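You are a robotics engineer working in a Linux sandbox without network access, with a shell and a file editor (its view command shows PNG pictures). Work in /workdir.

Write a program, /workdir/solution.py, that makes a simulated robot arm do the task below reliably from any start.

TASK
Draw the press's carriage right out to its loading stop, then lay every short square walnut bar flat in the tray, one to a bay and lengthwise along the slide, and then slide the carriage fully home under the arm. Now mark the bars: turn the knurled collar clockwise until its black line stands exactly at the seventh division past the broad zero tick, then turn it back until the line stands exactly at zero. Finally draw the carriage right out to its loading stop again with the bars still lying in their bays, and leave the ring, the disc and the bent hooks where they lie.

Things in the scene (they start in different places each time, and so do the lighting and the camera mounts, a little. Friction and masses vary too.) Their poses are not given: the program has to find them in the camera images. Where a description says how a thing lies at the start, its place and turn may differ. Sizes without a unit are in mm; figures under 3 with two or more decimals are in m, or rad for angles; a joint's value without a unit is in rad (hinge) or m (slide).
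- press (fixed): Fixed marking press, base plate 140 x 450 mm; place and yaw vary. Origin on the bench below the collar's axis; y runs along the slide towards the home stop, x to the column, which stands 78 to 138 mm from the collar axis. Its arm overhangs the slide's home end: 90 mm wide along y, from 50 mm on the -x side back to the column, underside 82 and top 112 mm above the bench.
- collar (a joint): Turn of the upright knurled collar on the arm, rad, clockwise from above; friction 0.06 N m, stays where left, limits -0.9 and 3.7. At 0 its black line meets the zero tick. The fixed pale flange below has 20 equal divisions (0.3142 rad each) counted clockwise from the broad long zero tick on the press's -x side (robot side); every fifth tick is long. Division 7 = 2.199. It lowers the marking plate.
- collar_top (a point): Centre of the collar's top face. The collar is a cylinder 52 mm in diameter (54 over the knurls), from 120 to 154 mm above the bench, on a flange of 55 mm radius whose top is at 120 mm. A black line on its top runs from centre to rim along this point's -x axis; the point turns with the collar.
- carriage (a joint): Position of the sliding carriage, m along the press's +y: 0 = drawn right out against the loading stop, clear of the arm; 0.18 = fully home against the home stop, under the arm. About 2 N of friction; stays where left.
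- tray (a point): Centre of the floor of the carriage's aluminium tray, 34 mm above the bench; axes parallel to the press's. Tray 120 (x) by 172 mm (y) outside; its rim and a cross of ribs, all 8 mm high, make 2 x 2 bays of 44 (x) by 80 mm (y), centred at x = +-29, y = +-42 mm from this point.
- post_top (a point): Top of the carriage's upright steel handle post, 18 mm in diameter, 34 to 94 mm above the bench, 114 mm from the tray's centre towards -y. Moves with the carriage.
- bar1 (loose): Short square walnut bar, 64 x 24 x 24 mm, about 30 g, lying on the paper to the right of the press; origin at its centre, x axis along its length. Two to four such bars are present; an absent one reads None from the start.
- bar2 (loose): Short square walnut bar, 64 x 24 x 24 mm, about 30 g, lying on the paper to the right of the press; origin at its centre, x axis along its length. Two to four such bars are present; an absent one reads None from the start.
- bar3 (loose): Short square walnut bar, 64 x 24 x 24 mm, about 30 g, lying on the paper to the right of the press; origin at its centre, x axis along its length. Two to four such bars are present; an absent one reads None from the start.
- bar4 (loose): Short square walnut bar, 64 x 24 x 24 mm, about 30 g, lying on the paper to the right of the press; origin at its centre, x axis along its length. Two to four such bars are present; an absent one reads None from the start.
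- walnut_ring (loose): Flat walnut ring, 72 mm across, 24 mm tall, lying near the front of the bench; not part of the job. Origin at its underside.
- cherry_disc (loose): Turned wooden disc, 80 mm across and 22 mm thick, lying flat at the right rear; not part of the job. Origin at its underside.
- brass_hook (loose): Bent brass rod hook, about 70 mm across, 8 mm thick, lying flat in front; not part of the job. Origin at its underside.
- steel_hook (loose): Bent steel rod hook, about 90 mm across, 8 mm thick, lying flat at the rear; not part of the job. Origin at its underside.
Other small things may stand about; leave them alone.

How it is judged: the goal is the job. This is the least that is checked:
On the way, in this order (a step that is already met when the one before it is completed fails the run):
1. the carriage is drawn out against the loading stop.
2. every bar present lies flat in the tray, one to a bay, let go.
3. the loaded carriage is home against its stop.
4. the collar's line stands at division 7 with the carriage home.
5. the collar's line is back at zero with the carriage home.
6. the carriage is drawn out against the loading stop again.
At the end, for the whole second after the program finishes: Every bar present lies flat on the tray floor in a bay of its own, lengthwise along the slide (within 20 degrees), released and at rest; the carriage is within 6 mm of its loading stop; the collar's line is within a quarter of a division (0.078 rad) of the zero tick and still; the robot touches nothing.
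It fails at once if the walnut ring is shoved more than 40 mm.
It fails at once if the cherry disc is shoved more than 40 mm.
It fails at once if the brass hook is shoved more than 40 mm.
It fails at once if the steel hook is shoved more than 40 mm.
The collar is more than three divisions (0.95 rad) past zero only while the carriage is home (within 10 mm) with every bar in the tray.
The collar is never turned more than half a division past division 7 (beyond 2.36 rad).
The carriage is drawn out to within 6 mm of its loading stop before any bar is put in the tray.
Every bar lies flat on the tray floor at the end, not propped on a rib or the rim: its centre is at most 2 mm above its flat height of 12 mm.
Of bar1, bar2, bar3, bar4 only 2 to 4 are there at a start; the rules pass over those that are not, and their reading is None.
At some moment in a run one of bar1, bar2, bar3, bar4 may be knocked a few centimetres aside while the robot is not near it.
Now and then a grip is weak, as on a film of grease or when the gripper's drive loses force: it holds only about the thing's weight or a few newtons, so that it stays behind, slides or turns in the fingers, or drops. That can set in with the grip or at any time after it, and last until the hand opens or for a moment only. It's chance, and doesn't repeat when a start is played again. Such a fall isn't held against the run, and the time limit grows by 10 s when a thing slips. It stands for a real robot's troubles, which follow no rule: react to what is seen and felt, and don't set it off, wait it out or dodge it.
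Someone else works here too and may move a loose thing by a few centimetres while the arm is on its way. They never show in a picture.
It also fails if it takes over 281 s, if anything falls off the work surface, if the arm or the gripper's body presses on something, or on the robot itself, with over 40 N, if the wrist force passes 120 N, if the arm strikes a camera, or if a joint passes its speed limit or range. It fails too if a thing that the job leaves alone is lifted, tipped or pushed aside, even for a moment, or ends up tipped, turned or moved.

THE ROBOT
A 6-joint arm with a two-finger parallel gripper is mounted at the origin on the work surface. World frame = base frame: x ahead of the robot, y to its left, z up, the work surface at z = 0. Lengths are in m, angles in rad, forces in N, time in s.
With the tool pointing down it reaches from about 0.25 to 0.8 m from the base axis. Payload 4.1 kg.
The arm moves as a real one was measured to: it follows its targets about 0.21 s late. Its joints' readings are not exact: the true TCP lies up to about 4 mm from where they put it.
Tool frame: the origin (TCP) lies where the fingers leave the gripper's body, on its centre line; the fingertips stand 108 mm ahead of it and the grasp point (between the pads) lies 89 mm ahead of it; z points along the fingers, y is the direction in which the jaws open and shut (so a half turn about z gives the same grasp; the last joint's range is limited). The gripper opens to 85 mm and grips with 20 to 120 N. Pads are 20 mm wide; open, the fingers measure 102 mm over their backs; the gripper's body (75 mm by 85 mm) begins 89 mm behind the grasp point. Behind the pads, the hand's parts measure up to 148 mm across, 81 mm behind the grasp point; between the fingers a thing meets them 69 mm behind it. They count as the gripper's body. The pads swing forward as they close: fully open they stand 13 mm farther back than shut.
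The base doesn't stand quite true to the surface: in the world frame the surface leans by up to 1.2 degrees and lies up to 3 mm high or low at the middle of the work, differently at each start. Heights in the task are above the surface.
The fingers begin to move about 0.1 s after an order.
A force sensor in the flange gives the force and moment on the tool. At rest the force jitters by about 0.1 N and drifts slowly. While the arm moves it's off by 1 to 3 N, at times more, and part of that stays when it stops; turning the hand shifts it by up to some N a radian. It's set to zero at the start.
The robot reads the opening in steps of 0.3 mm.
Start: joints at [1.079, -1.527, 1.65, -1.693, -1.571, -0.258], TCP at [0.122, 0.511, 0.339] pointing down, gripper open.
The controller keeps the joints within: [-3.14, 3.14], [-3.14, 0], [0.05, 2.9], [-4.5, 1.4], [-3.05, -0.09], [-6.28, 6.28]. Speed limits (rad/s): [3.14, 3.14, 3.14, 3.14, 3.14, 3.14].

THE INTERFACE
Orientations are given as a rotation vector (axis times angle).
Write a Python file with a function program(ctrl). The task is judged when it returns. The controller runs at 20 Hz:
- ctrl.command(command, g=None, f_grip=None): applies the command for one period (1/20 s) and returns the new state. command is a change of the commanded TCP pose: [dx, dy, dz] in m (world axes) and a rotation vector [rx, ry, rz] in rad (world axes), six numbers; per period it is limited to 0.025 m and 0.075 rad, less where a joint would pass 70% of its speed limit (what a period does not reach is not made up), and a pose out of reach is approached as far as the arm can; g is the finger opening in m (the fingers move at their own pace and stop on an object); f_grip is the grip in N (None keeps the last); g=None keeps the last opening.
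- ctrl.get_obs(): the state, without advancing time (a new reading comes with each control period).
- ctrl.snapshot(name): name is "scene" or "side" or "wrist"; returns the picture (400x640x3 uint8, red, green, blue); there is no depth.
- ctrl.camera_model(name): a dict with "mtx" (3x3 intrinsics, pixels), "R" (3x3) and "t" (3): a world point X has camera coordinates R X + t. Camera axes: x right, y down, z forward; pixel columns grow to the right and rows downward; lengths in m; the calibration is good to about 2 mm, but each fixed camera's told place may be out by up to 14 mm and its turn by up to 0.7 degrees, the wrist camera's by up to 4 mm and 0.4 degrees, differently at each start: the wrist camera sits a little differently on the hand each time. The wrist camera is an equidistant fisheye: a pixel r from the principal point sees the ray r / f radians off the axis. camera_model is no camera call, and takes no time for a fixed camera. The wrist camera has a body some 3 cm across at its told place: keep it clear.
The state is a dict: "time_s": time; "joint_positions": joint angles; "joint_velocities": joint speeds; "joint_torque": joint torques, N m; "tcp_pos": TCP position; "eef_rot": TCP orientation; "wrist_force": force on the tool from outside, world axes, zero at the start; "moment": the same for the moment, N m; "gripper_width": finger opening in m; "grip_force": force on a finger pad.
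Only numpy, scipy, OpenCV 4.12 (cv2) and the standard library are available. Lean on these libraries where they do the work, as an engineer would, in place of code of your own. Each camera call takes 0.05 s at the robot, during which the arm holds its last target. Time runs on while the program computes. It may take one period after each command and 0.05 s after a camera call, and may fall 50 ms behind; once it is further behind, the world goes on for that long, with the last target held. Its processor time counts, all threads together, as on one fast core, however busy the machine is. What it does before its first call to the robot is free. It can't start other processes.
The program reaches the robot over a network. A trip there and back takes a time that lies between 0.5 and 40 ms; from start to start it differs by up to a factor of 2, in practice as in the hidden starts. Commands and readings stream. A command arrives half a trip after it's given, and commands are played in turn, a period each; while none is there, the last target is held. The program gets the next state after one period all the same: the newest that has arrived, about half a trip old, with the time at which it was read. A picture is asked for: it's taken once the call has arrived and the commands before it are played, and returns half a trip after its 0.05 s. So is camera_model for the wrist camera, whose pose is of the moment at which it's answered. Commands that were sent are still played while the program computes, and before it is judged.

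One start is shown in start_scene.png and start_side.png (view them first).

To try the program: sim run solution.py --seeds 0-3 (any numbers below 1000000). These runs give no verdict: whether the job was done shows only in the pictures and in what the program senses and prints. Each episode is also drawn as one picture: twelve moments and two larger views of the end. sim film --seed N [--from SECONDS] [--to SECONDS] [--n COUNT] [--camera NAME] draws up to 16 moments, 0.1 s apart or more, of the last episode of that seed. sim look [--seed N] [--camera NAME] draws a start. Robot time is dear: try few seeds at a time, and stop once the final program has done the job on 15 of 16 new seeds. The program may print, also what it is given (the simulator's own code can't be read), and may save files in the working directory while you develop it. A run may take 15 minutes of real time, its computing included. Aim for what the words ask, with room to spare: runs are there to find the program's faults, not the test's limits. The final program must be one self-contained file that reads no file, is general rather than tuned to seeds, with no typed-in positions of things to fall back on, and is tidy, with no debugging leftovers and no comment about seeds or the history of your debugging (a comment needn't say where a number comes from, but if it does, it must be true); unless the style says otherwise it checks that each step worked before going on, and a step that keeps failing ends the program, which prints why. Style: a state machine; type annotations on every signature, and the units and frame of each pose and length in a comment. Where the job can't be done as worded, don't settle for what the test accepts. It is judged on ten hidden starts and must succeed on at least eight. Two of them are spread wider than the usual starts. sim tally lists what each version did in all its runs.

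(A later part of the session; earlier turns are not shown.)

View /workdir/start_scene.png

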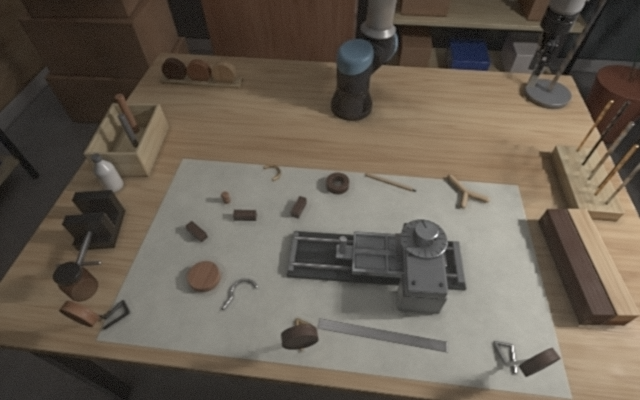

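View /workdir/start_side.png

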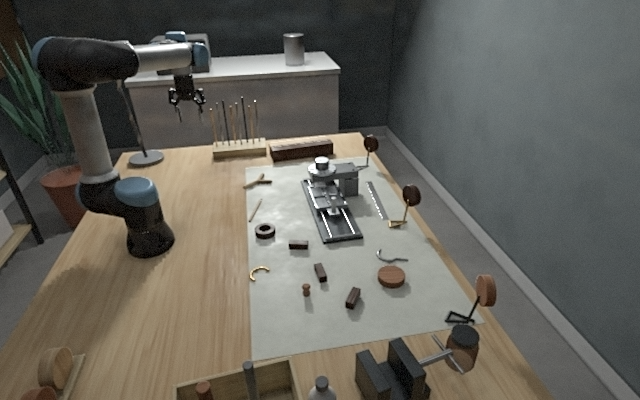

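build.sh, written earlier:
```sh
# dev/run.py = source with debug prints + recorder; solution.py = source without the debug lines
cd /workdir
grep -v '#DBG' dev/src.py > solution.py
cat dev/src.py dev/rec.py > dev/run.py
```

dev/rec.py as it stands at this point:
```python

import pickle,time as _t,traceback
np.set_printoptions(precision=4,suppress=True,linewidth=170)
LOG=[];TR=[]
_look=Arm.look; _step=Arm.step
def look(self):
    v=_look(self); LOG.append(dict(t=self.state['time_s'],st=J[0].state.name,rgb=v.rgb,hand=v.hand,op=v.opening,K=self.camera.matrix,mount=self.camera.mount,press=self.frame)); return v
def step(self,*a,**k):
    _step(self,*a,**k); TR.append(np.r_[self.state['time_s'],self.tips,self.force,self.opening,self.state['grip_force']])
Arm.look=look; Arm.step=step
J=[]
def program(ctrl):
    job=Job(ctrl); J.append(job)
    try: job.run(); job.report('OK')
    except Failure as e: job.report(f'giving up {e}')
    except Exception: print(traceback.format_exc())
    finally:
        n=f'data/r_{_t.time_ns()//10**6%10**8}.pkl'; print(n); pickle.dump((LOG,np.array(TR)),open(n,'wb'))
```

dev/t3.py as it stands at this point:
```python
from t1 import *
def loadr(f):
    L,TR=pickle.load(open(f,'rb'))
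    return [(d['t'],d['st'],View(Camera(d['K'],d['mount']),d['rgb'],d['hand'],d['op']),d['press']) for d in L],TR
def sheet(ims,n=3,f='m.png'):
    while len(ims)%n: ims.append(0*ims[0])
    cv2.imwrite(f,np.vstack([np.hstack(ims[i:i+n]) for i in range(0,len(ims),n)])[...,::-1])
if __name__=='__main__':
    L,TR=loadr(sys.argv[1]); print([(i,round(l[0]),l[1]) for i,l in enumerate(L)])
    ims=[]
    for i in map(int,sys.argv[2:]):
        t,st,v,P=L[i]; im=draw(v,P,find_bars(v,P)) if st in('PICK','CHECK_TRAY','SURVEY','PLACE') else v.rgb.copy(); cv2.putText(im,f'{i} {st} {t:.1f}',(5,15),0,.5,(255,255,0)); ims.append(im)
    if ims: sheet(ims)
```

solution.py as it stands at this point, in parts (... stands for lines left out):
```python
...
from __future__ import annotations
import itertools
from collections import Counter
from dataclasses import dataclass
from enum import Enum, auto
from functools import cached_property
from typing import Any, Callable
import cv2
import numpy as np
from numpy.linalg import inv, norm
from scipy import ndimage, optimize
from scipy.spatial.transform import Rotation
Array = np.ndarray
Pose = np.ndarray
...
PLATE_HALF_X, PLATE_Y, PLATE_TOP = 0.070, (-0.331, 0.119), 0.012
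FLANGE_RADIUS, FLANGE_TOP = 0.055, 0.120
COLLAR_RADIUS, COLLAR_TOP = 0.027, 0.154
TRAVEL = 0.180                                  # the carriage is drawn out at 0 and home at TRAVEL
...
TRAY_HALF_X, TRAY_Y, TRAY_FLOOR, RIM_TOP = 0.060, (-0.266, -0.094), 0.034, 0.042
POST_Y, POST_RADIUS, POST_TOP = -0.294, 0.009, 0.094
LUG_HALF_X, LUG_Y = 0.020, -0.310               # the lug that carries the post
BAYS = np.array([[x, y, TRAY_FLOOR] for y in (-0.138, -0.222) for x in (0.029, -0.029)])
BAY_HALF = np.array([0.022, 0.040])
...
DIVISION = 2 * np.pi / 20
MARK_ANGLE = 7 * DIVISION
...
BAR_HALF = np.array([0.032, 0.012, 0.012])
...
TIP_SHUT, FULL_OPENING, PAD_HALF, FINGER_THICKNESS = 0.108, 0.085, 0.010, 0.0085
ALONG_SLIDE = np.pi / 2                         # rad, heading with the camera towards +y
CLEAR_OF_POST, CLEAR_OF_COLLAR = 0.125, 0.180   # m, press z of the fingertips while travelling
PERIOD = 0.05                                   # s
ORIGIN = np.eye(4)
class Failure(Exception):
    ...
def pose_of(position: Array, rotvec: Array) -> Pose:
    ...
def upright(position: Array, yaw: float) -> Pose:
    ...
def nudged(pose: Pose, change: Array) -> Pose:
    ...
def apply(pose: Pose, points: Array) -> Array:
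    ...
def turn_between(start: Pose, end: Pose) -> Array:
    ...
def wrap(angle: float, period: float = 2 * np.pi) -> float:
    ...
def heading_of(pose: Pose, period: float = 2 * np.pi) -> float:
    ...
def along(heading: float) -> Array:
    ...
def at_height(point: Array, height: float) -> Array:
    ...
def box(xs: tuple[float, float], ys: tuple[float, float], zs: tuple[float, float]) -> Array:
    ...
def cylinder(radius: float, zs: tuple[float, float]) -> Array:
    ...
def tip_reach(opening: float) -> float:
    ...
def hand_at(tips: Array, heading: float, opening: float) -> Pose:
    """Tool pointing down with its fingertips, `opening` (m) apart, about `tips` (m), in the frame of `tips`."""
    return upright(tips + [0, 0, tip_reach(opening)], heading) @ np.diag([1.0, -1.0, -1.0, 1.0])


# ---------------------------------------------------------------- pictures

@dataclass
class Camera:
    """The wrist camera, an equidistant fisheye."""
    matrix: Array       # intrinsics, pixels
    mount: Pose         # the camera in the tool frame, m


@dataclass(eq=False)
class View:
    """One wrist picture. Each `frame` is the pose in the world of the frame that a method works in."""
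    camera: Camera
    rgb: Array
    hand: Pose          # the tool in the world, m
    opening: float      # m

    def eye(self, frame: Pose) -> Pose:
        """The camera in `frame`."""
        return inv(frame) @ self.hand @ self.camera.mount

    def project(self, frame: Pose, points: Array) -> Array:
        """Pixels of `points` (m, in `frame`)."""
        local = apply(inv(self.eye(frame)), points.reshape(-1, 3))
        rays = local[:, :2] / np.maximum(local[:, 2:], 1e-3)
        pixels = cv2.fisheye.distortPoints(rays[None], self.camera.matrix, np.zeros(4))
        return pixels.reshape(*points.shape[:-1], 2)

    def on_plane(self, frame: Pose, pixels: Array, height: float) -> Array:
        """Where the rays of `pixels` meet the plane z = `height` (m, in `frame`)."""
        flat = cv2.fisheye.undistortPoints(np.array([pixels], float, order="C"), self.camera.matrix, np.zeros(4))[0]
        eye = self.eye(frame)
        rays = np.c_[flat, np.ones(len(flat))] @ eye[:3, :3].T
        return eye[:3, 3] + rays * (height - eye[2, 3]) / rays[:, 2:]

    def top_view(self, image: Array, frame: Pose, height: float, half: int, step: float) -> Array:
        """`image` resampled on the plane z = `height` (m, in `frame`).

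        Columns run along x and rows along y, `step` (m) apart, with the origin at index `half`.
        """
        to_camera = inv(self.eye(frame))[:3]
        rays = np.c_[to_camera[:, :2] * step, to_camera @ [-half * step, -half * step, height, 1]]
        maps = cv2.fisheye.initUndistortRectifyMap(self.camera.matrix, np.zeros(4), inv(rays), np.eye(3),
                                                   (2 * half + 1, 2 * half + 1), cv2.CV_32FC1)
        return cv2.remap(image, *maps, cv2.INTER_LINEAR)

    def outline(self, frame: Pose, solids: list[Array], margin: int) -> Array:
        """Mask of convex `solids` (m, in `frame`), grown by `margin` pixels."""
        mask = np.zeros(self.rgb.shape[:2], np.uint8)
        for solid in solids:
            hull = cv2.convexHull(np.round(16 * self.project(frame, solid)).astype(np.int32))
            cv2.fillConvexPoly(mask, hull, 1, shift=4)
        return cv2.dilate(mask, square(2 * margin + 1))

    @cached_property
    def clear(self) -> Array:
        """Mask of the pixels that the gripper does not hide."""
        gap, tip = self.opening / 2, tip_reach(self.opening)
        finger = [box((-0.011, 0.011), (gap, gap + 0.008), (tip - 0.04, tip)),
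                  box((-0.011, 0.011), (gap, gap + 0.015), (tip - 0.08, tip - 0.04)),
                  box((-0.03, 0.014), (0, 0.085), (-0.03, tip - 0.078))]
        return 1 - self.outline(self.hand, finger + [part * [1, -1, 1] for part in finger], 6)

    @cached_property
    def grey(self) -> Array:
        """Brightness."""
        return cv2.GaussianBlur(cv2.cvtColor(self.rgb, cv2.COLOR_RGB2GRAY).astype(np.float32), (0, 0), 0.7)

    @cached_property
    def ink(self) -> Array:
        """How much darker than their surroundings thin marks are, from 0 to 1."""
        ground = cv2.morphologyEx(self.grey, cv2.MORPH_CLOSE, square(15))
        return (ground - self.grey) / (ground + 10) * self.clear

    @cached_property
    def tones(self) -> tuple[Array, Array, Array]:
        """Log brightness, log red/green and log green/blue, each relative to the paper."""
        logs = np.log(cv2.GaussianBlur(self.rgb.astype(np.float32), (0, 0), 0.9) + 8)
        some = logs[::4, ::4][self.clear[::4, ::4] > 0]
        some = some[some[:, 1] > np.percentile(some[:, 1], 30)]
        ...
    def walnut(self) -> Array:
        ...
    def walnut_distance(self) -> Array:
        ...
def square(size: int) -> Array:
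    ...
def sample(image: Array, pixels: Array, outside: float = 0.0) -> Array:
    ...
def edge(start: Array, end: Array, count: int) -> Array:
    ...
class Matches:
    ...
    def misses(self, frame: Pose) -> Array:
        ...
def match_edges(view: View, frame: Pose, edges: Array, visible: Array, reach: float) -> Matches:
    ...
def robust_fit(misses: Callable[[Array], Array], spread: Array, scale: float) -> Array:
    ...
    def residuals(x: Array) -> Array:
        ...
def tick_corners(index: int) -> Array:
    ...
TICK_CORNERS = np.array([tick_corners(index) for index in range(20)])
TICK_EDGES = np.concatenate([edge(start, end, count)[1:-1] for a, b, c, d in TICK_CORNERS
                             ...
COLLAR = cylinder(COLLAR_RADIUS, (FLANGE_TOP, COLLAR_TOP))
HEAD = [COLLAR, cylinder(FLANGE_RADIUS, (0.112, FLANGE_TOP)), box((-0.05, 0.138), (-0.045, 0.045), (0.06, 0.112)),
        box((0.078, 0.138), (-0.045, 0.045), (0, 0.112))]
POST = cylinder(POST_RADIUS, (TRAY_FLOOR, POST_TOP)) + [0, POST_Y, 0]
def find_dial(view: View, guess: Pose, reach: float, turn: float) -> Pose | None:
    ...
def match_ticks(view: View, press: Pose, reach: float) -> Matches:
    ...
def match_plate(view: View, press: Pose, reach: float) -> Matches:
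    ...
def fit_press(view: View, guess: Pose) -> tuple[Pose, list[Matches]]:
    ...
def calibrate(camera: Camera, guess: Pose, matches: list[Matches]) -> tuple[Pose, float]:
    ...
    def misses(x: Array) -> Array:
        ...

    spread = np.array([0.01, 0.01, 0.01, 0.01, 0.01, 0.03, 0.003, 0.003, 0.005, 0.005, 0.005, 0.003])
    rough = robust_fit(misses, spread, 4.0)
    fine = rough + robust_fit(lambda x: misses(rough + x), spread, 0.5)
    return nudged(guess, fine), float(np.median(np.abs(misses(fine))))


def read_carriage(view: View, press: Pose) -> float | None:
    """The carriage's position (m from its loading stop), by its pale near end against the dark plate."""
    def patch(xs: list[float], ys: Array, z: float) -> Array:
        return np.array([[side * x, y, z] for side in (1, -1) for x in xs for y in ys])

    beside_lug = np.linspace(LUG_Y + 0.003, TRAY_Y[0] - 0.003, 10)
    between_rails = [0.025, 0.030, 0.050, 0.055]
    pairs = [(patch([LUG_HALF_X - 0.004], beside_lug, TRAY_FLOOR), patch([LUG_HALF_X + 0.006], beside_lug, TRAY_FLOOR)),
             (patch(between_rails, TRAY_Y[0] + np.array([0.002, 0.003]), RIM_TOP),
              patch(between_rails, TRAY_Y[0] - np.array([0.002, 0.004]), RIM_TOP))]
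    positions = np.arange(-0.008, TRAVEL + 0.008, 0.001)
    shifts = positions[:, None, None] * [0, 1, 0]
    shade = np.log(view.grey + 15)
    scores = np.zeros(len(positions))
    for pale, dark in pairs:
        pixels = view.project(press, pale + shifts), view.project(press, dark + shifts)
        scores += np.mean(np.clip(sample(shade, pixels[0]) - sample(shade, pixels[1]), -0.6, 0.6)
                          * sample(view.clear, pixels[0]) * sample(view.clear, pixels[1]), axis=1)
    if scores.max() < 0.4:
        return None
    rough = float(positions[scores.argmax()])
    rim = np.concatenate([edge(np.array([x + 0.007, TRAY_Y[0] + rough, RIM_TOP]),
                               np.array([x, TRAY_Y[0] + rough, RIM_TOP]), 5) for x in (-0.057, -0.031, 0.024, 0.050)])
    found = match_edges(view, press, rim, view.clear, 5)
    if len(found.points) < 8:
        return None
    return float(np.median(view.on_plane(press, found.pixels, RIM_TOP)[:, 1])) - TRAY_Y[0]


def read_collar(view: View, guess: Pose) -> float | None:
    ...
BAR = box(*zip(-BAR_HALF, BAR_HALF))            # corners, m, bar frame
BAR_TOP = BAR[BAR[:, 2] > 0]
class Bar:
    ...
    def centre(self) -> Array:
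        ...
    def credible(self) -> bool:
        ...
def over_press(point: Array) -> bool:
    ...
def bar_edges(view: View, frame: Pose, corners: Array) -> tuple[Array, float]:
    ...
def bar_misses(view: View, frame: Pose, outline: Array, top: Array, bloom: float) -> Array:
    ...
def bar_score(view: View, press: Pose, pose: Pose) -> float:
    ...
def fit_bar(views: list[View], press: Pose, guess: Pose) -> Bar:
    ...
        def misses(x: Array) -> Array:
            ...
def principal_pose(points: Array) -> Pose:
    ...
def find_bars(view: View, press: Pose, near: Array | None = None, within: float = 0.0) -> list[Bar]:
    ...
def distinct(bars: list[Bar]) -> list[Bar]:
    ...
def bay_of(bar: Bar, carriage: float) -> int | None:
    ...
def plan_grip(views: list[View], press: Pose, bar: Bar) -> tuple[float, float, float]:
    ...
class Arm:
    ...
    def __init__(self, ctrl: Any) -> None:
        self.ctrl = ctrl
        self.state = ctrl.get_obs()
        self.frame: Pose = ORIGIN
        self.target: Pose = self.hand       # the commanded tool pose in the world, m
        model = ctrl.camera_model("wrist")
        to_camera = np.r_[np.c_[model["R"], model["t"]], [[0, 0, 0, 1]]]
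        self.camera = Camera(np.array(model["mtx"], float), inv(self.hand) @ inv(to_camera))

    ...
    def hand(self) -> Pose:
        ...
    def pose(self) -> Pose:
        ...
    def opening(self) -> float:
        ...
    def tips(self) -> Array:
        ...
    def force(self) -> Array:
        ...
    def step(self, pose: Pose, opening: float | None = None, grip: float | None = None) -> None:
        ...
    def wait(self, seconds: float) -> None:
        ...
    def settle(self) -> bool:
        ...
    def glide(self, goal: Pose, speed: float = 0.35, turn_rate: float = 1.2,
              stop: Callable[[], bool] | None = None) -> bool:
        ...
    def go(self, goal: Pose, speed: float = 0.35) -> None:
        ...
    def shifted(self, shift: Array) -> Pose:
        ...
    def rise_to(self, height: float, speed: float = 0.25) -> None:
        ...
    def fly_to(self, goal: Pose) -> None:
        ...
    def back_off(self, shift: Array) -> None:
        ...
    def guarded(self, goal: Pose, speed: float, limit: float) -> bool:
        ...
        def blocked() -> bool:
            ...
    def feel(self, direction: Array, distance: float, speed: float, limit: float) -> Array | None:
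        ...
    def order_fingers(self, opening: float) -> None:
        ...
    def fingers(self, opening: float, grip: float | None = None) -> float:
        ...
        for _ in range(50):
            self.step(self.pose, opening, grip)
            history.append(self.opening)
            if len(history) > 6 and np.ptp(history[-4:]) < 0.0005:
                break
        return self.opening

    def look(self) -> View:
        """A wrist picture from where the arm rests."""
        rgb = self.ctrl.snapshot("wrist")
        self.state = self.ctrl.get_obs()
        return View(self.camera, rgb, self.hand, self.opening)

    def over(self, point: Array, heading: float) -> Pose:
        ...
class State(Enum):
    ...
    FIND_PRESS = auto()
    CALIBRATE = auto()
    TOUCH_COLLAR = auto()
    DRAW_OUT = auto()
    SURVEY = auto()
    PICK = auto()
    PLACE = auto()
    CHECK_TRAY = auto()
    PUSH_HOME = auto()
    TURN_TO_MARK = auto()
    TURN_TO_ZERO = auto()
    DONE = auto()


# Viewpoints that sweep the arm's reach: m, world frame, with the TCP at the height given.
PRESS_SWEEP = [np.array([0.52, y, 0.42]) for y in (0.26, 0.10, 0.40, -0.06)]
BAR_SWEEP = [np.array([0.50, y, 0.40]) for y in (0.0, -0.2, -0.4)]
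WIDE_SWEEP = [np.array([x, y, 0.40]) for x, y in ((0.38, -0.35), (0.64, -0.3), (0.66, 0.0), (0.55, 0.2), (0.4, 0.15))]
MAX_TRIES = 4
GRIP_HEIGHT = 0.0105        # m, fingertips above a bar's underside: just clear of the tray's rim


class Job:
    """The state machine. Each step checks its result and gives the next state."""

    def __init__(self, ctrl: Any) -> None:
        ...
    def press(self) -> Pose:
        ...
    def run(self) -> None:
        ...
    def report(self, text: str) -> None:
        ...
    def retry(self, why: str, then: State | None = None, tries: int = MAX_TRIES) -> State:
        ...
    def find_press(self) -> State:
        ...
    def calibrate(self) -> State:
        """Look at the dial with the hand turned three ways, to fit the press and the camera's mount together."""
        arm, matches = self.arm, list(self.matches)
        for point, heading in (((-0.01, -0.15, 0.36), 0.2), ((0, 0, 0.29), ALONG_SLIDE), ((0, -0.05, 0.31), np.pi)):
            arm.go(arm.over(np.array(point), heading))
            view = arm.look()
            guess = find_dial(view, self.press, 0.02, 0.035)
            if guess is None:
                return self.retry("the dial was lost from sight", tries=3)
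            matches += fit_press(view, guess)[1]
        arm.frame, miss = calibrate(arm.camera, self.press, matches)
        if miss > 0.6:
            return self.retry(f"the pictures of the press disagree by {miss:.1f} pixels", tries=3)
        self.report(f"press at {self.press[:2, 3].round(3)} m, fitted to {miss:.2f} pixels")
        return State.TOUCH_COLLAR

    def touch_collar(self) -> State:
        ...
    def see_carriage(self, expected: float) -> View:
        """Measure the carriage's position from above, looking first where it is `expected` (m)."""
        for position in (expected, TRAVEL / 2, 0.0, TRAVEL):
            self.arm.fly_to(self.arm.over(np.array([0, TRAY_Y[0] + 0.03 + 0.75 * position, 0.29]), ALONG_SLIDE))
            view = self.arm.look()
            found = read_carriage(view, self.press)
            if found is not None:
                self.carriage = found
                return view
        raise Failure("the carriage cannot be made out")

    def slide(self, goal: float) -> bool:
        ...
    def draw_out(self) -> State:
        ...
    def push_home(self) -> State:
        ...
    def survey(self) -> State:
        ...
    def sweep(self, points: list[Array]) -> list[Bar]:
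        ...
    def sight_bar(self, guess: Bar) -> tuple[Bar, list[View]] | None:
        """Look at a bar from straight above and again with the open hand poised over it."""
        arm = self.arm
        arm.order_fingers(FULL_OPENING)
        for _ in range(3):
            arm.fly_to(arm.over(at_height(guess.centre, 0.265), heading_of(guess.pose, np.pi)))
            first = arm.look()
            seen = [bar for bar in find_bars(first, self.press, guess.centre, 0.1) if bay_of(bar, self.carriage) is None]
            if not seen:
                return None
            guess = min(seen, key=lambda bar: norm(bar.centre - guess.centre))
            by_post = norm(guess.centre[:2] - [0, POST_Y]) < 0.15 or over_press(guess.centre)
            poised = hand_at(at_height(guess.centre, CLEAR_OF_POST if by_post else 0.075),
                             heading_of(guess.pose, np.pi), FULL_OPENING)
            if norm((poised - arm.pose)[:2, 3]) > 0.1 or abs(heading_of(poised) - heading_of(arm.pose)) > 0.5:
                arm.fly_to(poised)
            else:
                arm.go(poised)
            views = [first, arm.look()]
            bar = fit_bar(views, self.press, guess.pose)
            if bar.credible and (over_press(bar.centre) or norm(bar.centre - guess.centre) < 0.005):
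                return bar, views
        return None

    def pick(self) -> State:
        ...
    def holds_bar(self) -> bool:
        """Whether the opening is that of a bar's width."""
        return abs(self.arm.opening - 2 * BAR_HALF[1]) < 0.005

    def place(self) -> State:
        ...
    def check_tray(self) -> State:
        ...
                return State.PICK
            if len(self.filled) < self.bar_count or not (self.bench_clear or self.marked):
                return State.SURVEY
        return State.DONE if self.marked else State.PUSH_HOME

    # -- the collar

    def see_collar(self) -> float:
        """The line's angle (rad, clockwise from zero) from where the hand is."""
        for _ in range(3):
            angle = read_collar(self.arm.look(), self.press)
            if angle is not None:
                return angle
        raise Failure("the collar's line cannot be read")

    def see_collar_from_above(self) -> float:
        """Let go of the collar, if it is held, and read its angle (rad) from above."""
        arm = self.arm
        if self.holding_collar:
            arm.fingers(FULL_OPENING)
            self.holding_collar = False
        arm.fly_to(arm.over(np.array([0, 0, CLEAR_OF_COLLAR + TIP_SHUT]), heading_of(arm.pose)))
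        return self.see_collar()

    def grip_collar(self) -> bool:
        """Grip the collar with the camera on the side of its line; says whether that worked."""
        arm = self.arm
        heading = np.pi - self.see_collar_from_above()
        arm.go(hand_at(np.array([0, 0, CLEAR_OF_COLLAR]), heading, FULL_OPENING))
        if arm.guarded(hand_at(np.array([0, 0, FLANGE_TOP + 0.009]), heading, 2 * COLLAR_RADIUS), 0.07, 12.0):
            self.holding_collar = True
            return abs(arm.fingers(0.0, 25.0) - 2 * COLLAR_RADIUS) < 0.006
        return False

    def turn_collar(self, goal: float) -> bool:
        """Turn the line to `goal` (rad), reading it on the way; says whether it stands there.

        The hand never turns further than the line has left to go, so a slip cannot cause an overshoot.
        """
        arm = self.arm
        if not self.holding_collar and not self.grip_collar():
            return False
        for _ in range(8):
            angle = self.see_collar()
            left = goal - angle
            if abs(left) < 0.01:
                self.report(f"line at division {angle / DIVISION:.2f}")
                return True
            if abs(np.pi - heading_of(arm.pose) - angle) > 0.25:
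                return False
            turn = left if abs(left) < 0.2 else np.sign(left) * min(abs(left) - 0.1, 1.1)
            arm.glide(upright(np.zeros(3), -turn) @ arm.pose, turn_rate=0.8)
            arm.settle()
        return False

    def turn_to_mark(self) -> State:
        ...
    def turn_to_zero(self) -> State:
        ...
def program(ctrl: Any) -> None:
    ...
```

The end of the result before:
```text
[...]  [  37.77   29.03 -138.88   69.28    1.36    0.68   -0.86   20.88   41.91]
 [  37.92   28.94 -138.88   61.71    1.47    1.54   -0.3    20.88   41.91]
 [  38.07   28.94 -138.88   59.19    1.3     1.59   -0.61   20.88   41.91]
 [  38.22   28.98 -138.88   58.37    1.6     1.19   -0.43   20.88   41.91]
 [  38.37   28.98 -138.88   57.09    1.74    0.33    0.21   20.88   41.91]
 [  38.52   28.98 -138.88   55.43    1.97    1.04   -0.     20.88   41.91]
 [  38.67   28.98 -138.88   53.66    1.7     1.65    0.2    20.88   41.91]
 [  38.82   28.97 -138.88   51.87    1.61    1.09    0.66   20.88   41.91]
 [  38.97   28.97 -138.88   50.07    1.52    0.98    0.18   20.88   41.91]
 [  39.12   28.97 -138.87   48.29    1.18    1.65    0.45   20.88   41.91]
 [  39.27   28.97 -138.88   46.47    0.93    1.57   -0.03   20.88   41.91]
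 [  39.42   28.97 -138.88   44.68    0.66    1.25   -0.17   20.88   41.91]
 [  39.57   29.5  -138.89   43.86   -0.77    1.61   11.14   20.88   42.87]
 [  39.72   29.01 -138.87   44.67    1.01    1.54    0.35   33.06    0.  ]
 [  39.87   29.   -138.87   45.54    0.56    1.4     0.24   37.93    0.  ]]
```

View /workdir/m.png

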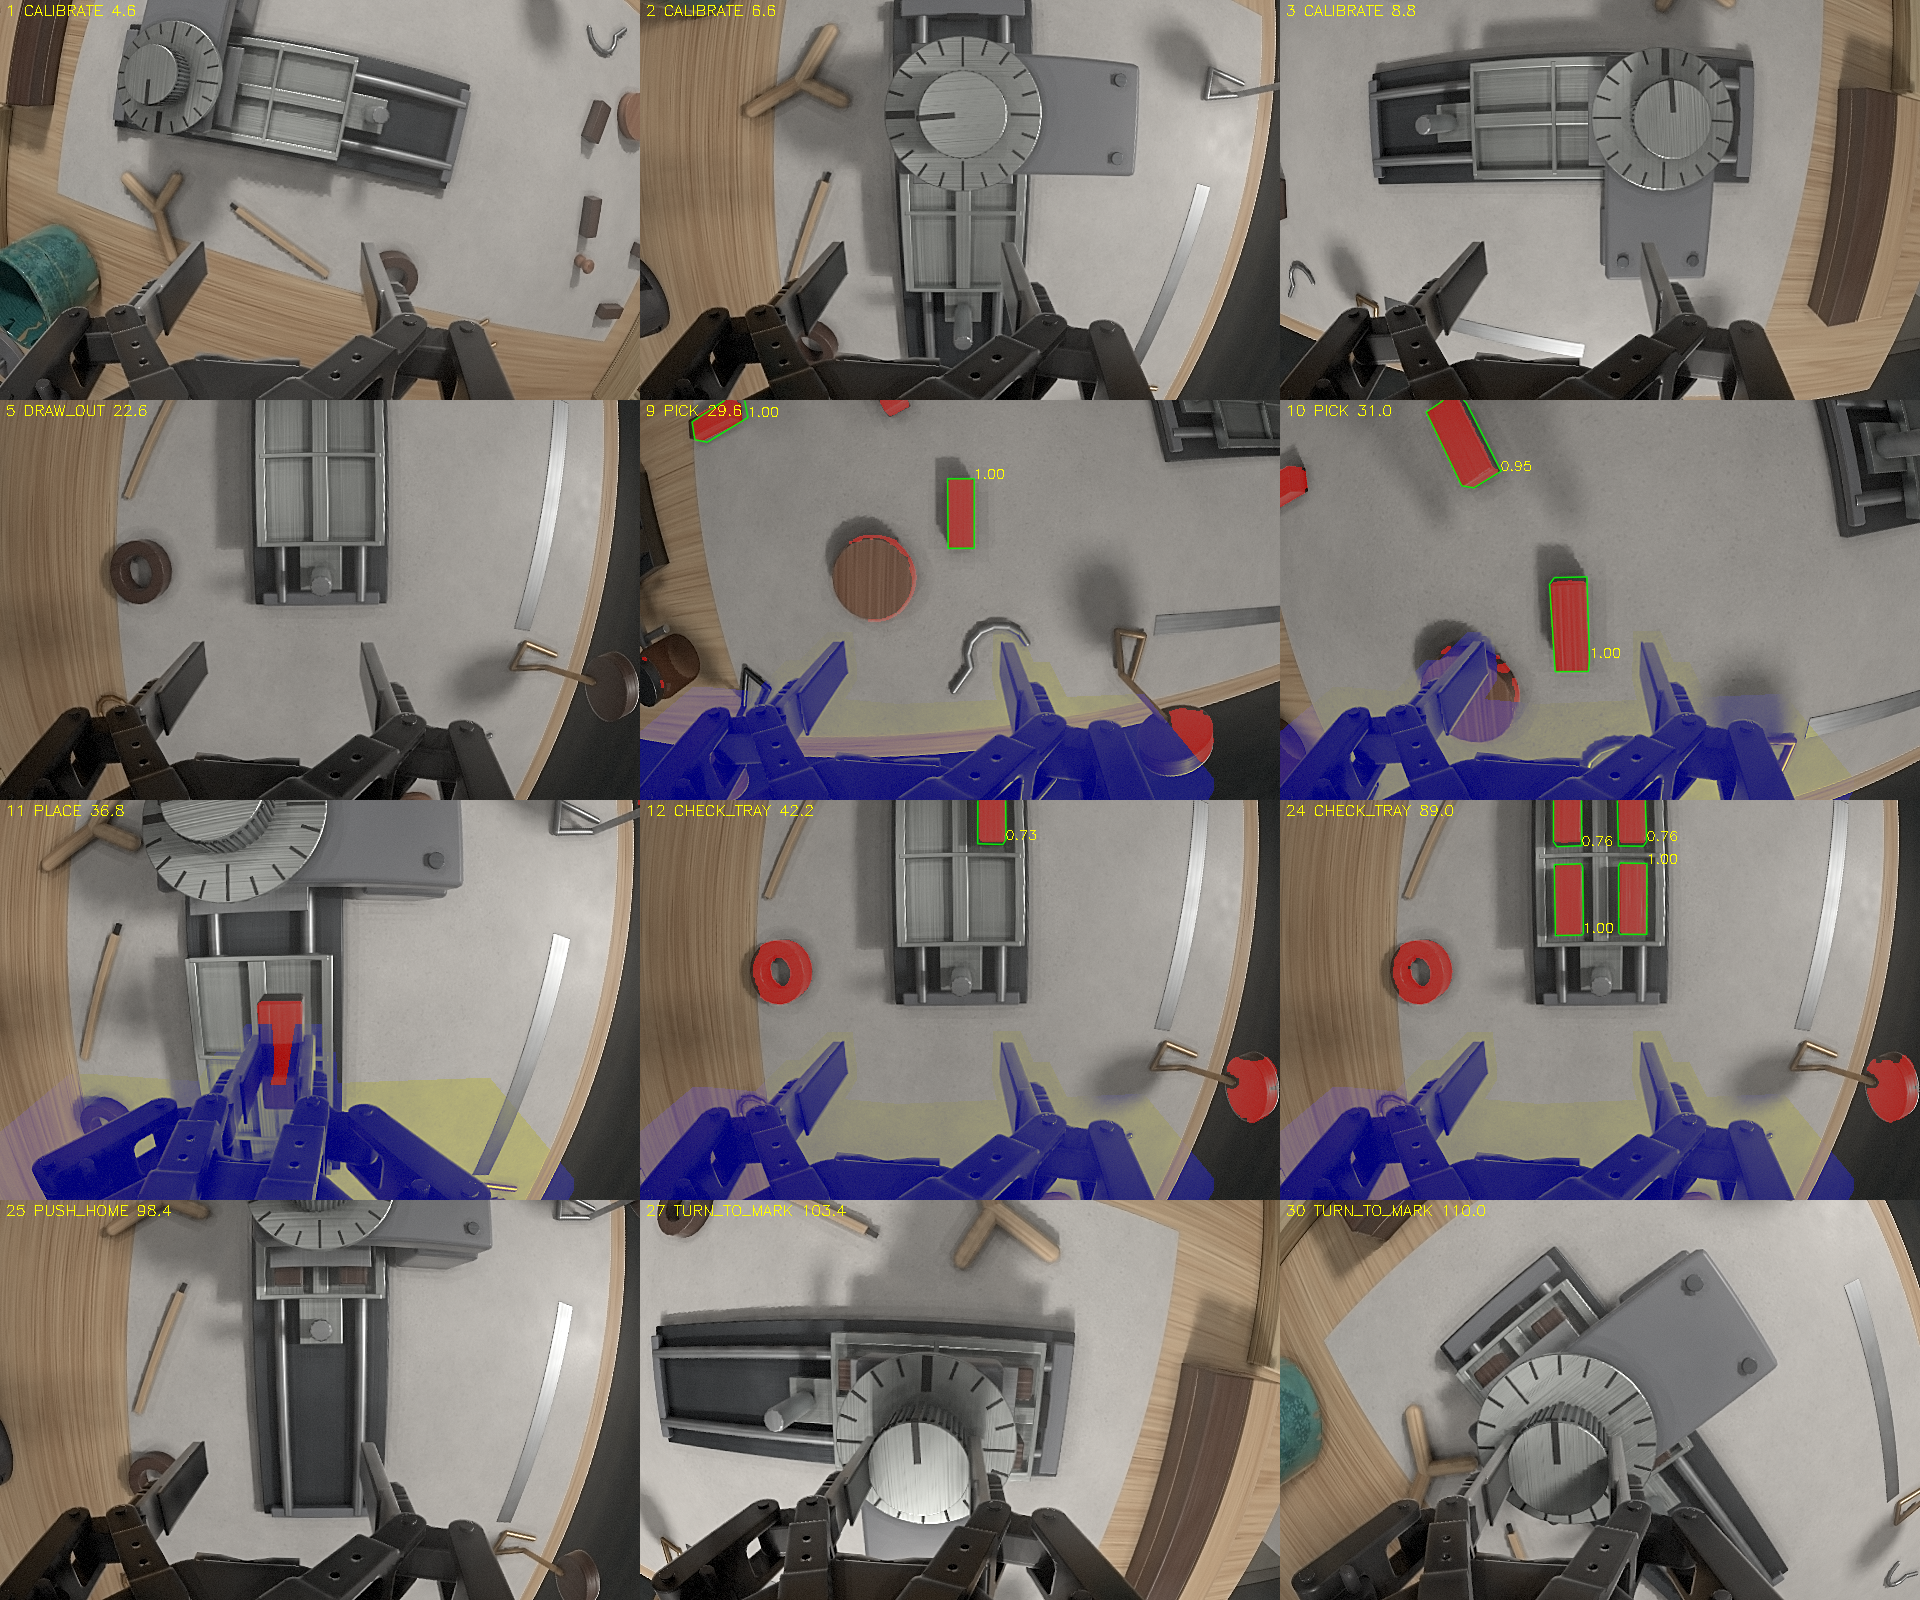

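```bash
cd /workdir; python3 - <<'E'
s=open('dev/src.py').read()
def R(a,b):
    global s
    assert s.count(a)==1,(s.count(a),a); s=s.replace(a,b)
R('''    mount: Pose         # the camera in the tool frame, m
''','''    mount: Pose         # the camera in the tool frame, m
    paper: Array        # log red, green and blue of the paper
''')
a=s.index('    @cached_property\n    def tones'); b=s.index('    @cached_property\n    def walnut(')
s=s[:a]+'''    @cached_property
    def logs(self) -> Array:
        """Log red, green and blue."""
        return np.log(cv2.GaussianBlur(self.rgb.astype(np.float32), (0, 0), 0.9) + 8)

    @cached_property
    def tones(self) -> tuple[Array, Array, Array]:
        """Log brightness, log red/green and log green/blue, each relative to the paper."""
        red, green, blue = cv2.split(self.logs - self.camera.paper)
        return green - np.percentile(green[::4, ::4], 85), red - green, green - blue

'''+s[b:]
R('''def read_carriage(''','''def paper_colour(view: View, press: Pose) -> Array:
    """Log red, green and blue of the lit paper round the loading end of the press (world)."""
    points = np.array([[x, y, 0] for x in np.linspace(-0.14, 0.14, 29) for y in np.linspace(-0.45, -0.12, 34)
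                       if abs(x) > PLATE_HALF_X + 0.025 or y < PLATE_Y[0] - 0.03])
    pixels = view.project(press, points)
    pixels = pixels[sample(view.clear, pixels) > 0.99]
    colours = np.array([sample(channel, pixels) for channel in cv2.split(view.logs)]).T
    return np.median(colours[colours[:, 1] >= np.median(colours[:, 1])], axis=0).astype(np.float32)


def read_carriage(''')
R("inv(self.hand) @ inv(to_camera))","inv(self.hand) @ inv(to_camera), np.zeros(3))")
R("        arm.frame, miss = calibrate(arm.camera, self.press, matches)\n","        arm.frame, miss = calibrate(arm.camera, self.press, matches)\n        arm.camera.paper = paper_colour(view, self.press)\n")
R("np.array([0, TRAY_Y[0] + 0.03 + 0.75 * position, 0.29])","np.array([0, -0.175 + 0.3 * position, 0.30])")
R("find_bars(first, self.press, guess.centre, 0.1)","find_bars(first, self.press, guess.centre, 0.15)")
R('''        return abs(self.arm.opening - 2 * BAR_HALF[1]) < 0.005''','''        return self.arm.grips(2 * BAR_HALF[1])''')
R('''    def look(self) -> View:''','''    def grips(self, width: float) -> bool:
        """Whether the fingers have stopped on something `width` (m) wide, given that the pads yield."""
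        return width - 0.008 < self.opening < width + 0.004

    def look(self) -> View:''')
R("            return abs(arm.fingers(0.0, 25.0) - 2 * COLLAR_RADIUS) < 0.006\n","            arm.fingers(0.0, 25.0)\n            return arm.grips(2 * COLLAR_RADIUS)\n")
a=s.index('    def see_collar(self)'); b=s.index('    def see_collar_from_above')
s=s[:a]+s[b:]
R('''        arm.fly_to(arm.over(np.array([0, 0, CLEAR_OF_COLLAR + TIP_SHUT]), heading_of(arm.pose)))
        return self.see_collar()
''','''        for heading in (heading_of(arm.pose), 2.5, 1.2):
            arm.fly_to(arm.over(np.array([0, 0, CLEAR_OF_COLLAR + TIP_SHUT]), heading))
            angle = read_collar(arm.look(), self.press)
            if angle is not None:
                return angle
        raise Failure("the collar's line cannot be read")
''')
R("heading = np.pi - self.see_collar_from_above()","heading = LINE_HEADING - self.see_collar_from_above()")
R("            angle = self.see_collar()\n            print('  collar',angle,np.pi-","            angle = read_collar(arm.look(), self.press)\n            print('  collar',angle,LINE_HEADING-")
R('''            left = goal - angle
''','''            if angle is None or abs(LINE_HEADING - heading_of(arm.pose) - angle) > 0.25:
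                return False
            left = goal - angle
''')
R('''            if abs(np.pi - heading_of(arm.pose) - angle) > 0.25:
                return False
''','')
R("MAX_TRIES = 4\n","LINE_HEADING = np.pi - 0.15     # rad, for the collar at zero: the line shows aslant the picture's columns\nMAX_TRIES = 4\n")
open('dev/src.py','w').write(s)
E
sed -i 's/mount=self.camera.mount,/mount=self.camera.mount,paper=self.camera.paper,/' dev/rec.py
sed -i "s/Camera(d\['K'\],d\['mount'\])/Camera(d['K'],d['mount'],d.get('paper',np.log(np.float32([154,151,146]))))/" dev/t3.py
sh dev/build.sh; sim run dev/run.py --seeds 5,6,10 2>&1 | grep -v '^       tray' 
```

```text
seed 5: ran (138.2 s, 0.84 s of it while the program computed)
  peaks (forces smoothed over 0.04 s; joint_speed as a share of its limit): {'wrist_N': 26.54, 'joint_speed': 0.39}; upsets: ['bar4 knocked at 57.9 s']
  printed:
    cal [-4.1777 -1.0123  0.    ] [0.0035 0.002  0.0046] 1.0003636782347014 [0.6092 0.2097 0.0027] [ 0.0303 -0.0039 -0.0484]
      8.9 s CALIBRATE: press at [0.609 0.21 ] m, fitted to 0.24 pixels
    touch 3.7620828466051472
    stop -1.9558448440524234 0.0626862608140582 [-12.0869  11.6856  20.7689]
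     22.6 s DRAW_OUT: carriage at -2.0 mm
     35.8 s SURVEY: 1 loose bars, 0 in bays
        [-0.0147 -0.4769  0.012 ] 0.9831505788244063
     38.3 s PICK: no bar to be seen from close by
     40.2 s CHECK_TRAY: 0 of 1 bars lie in bays
     53.4 s SURVEY: 1 loose bars, 0 in bays
        [-0.2168 -0.5637  0.012 ] 0.8140100329699255
     55.9 s PICK: no bar to be seen from close by
     58.3 s CHECK_TRAY: 0 of 1 bars lie in bays
     71.5 s SURVEY: 0 loose bars, 0 in bays
     71.5 s SURVEY: a bar is missing
     73.3 s CHECK_TRAY: 0 of 1 bars lie in bays
     86.5 s SURVEY: 1 loose bars, 0 in bays
        [ 0.0057 -0.5131  0.0119] 0.9166666666666666
     89.1 s PICK: no bar to be seen from close by
     91.2 s CHECK_TRAY: 0 of 1 bars lie in bays
    104.2 s SURVEY: 0 loose bars, 0 in bays
    104.2 s SURVEY: a bar is missing
    106.0 s CHECK_TRAY: 0 of 1 bars lie in bays
    119.1 s SURVEY: 1 loose bars, 0 in bays
        [ 0.0058 -0.5137  0.012 ] 0.9840501745471819
    121.7 s PICK: no bar to be seen from close by
    123.8 s CHECK_TRAY: 0 of 1 bars lie in bays
    136.8 s SURVEY: 0 loose bars, 0 in bays
    136.8 s SURVEY: giving up a bar is missing, at fault 3 of this step
    data/r_18653819.pkl
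seed 6: ran (107.57 s, 0.36 s of it while the program computed)
  peaks (forces smoothed over 0.04 s; joint_speed as a share of its limit): {'wrist_N': 24.37, 'joint_speed': 0.39}; upsets: ['bar1 knocked at 20.4 s']
  printed:
    cal [-1.1792 -1.1133  0.    ] [0.0012 0.0044 0.0096] 1.0042964757685933 [0.6836 0.1408 0.0033] [ 0.0092  0.0129 -0.0266]
      8.9 s CALIBRATE: press at [0.684 0.141] m, fitted to 0.23 pixels
    touch 1.0934130115880514
    stop -1.458275779438467 0.13784153904237673 [-13.6361  11.0392  17.3803]
     24.3 s DRAW_OUT: carriage at -1.4 mm
     29.2 s SURVEY: 2 loose bars, 0 in bays
        [-0.2584 -0.2367  0.012 ] 1.0
        [-0.178  -0.4584  0.012 ] 1.0
      sight [-0.258  -0.2358  0.0121] 1.0 [-0.2577 -0.2358  0.0124] 1.0 1.6767350238114942
      grip -6.938893903907228e-18 0.044 0.008
      floor 11.892615389141673 0.021228
     43.3 s CHECK_TRAY: 1 of 2 bars lie in bays
      sight [-0.1778 -0.4574  0.012 ] 1.0 [-0.1779 -0.4575  0.0131] 1.0 0.6892851496212608
      grip -6.938893903907228e-18 0.044 0.008
      floor 10.10472465601539 0.021228
     57.5 s CHECK_TRAY: 2 of 2 bars lie in bays
     62.5 s SURVEY: 0 loose bars, 2 in bays
     64.8 s CHECK_TRAY: 2 of 2 bars lie in bays
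    stop 178.9015231176674 -0.0012899020313965615 [ 1.9962 -9.3138 -8.5954]
     74.2 s PUSH_HOME: carriage at 178.9 mm
      collar 0.13504957268928125 0.13827661524592516 [-6.0197 -0.8532  4.7414] 0.05046
      collar 1.2297660690883436 1.2382766152459248 [-2.455   1.0622  2.1735] 0.05046
      collar 2.095171093113643 2.107625403670438 [-0.4296  1.2351  2.1407] 0.05046
      collar 2.199220961849527 2.2115691680696528 [-0.2948  0.6526  2.0857] 0.05046
     85.3 s TURN_TO_MARK: line at division 7.00
      collar 2.19918424891357 2.211569168069656 [-0.6917  0.307   1.9548] 0.05046
      collar 1.1069804940145134 1.111569168069654 [-3.6096  1.293   2.1799] 0.05046
      collar 0.10331698294382016 0.10458867405513983 [-5.777  -0.7573  4.6553] 0.05046
      collar -0.0003057655475257814 0.0012716911113188623 [-6.6105 -0.5295  4.2087] 0.05046
     92.8 s TURN_TO_ZERO: line at division -0.00
      released 0.000998465621312599
    stop -1.3360566185046108 0.1789104432158456 [-13.9808  10.9031  18.376 ]
    106.0 s DRAW_OUT: carriage at -1.4 mm
    106.3 s CHECK_TRAY: 2 of 2 bars lie in bays
    106.3 s DONE: OK
    data/r_18551662.pkl
seed 10: ran (130.97 s, 0.36 s of it while the program computed)
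  peaks (forces smoothed over 0.04 s; joint_speed as a share of its limit): {'wrist_N': 24.71, 'joint_speed': 0.4}; upsets: ['bar2 knocked at 16.8 s']
  printed:
    cal [1.05   2.4809 0.    ] [-0.0004  0.0015  0.0099] 0.9998764640665929 [0.6164 0.2848 0.0018] [ 0.0123  0.0116 -0.0809]
      8.9 s CALIBRATE: press at [0.616 0.285] m, fitted to 0.21 pixels
    touch 4.535144022933924
    stop -1.3088719676891403 0.10003944899356099 [-11.4275  10.5584  14.4983]
     22.9 s DRAW_OUT: carriage at -1.2 mm
     27.7 s SURVEY: 4 loose bars, 0 in bays
        [-0.1478 -0.4489  0.012 ] 1.0
        [ 0.0239 -0.5147  0.012 ] 1.0
        [ 0.0138 -0.6092  0.012 ] 1.0
        [-0.1173 -0.6262  0.012 ] 1.0
      sight [-0.1476 -0.4475  0.012 ] 1.0 [-0.1473 -0.4474  0.0126] 1.0 2.285609683713853
      grip -6.938893903907228e-18 0.044 0.008
      floor 10.438639790790418 0.021228
     41.9 s CHECK_TRAY: 1 of 4 bars lie in bays
      sight [ 0.0244 -0.5142  0.012 ] 1.0 [ 0.0242 -0.5141  0.0127] 1.0 0.2574200606117103
      grip -6.938893903907228e-18 0.044 0.008
      floor 9.125014097268028 0.021228
     56.5 s CHECK_TRAY: 2 of 4 bars lie in bays
      sight [ 0.0137 -0.6089  0.0121] 0.9583333333333334 [ 0.0142 -0.6089  0.0133] 0.9166666666666666 2.095771907309494
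      grip -6.938893903907228e-18 0.044 0.008
      floor 9.54924773973595 0.021228
     71.0 s CHECK_TRAY: 3 of 4 bars lie in bays
      sight [-0.117  -0.6247  0.0121] 1.0 [-0.1171 -0.6248  0.0129] 1.0 0.8219465661948981
      grip -6.938893903907228e-18 0.044 0.008
      floor 9.209184916598764 0.021228
     85.6 s CHECK_TRAY: 4 of 4 bars lie in bays
    stop 178.77271799406057 -0.0014114781037783408 [ -2.4381 -12.591   -1.3179]
     95.1 s PUSH_HOME: carriage at 178.6 mm
      collar -0.37309096521601864 -0.36061954645340455 [ 0.214  -1.6878  4.6234] 0.05046
      collar 0.7327374006870894 0.7393804535465933 [-1.8632 -0.2132  3.0823] 0.05046
      collar 1.8283658337411604 1.8393804535465939 [-1.7303  2.1728  1.8508] 0.05046
      collar 2.0997224788096087 2.110129477318289 [-0.871   2.3472  2.8857] 0.05046
      collar 2.200554799895748 2.209521856021537 [-0.67    2.9349  2.7243] 0.05046
    108.5 s TURN_TO_MARK: line at division 7.00
      collar 2.2001717118386845 2.209521856021537 [-0.5001  2.7518  2.7485] 0.05046
      collar 1.1043679473761994 1.1095218560215354 [-2.2339  1.0106  2.5124] 0.05046
      collar 0.1033018673121953 0.1051539086453368 [-1.4676 -1.2474  5.172 ] 0.05046
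      collar -0.0018212321384219758 0.0018520413331413188 [-1.9216 -1.6262  4.4249] 0.05046
    116.0 s TURN_TO_ZERO: line at division -0.01
      released -0.002263980112890158
    stop -1.7213969305136523 0.17861362493720845 [-12.6389  11.2515  17.6123]
    129.3 s DRAW_OUT: carriage at -1.2 mm
    129.6 s CHECK_TRAY: 4 of 4 bars lie in bays
    129.6 s DONE: OK
    data/r_18635284.pkl
seed 5 drawn, picture: /workdir/pics/film_19_5.png
seed 6 drawn, picture: /workdir/pics/film_19_6.png
seed 10 drawn, picture: /workdir/pics/film_19_10.png
3 run
```

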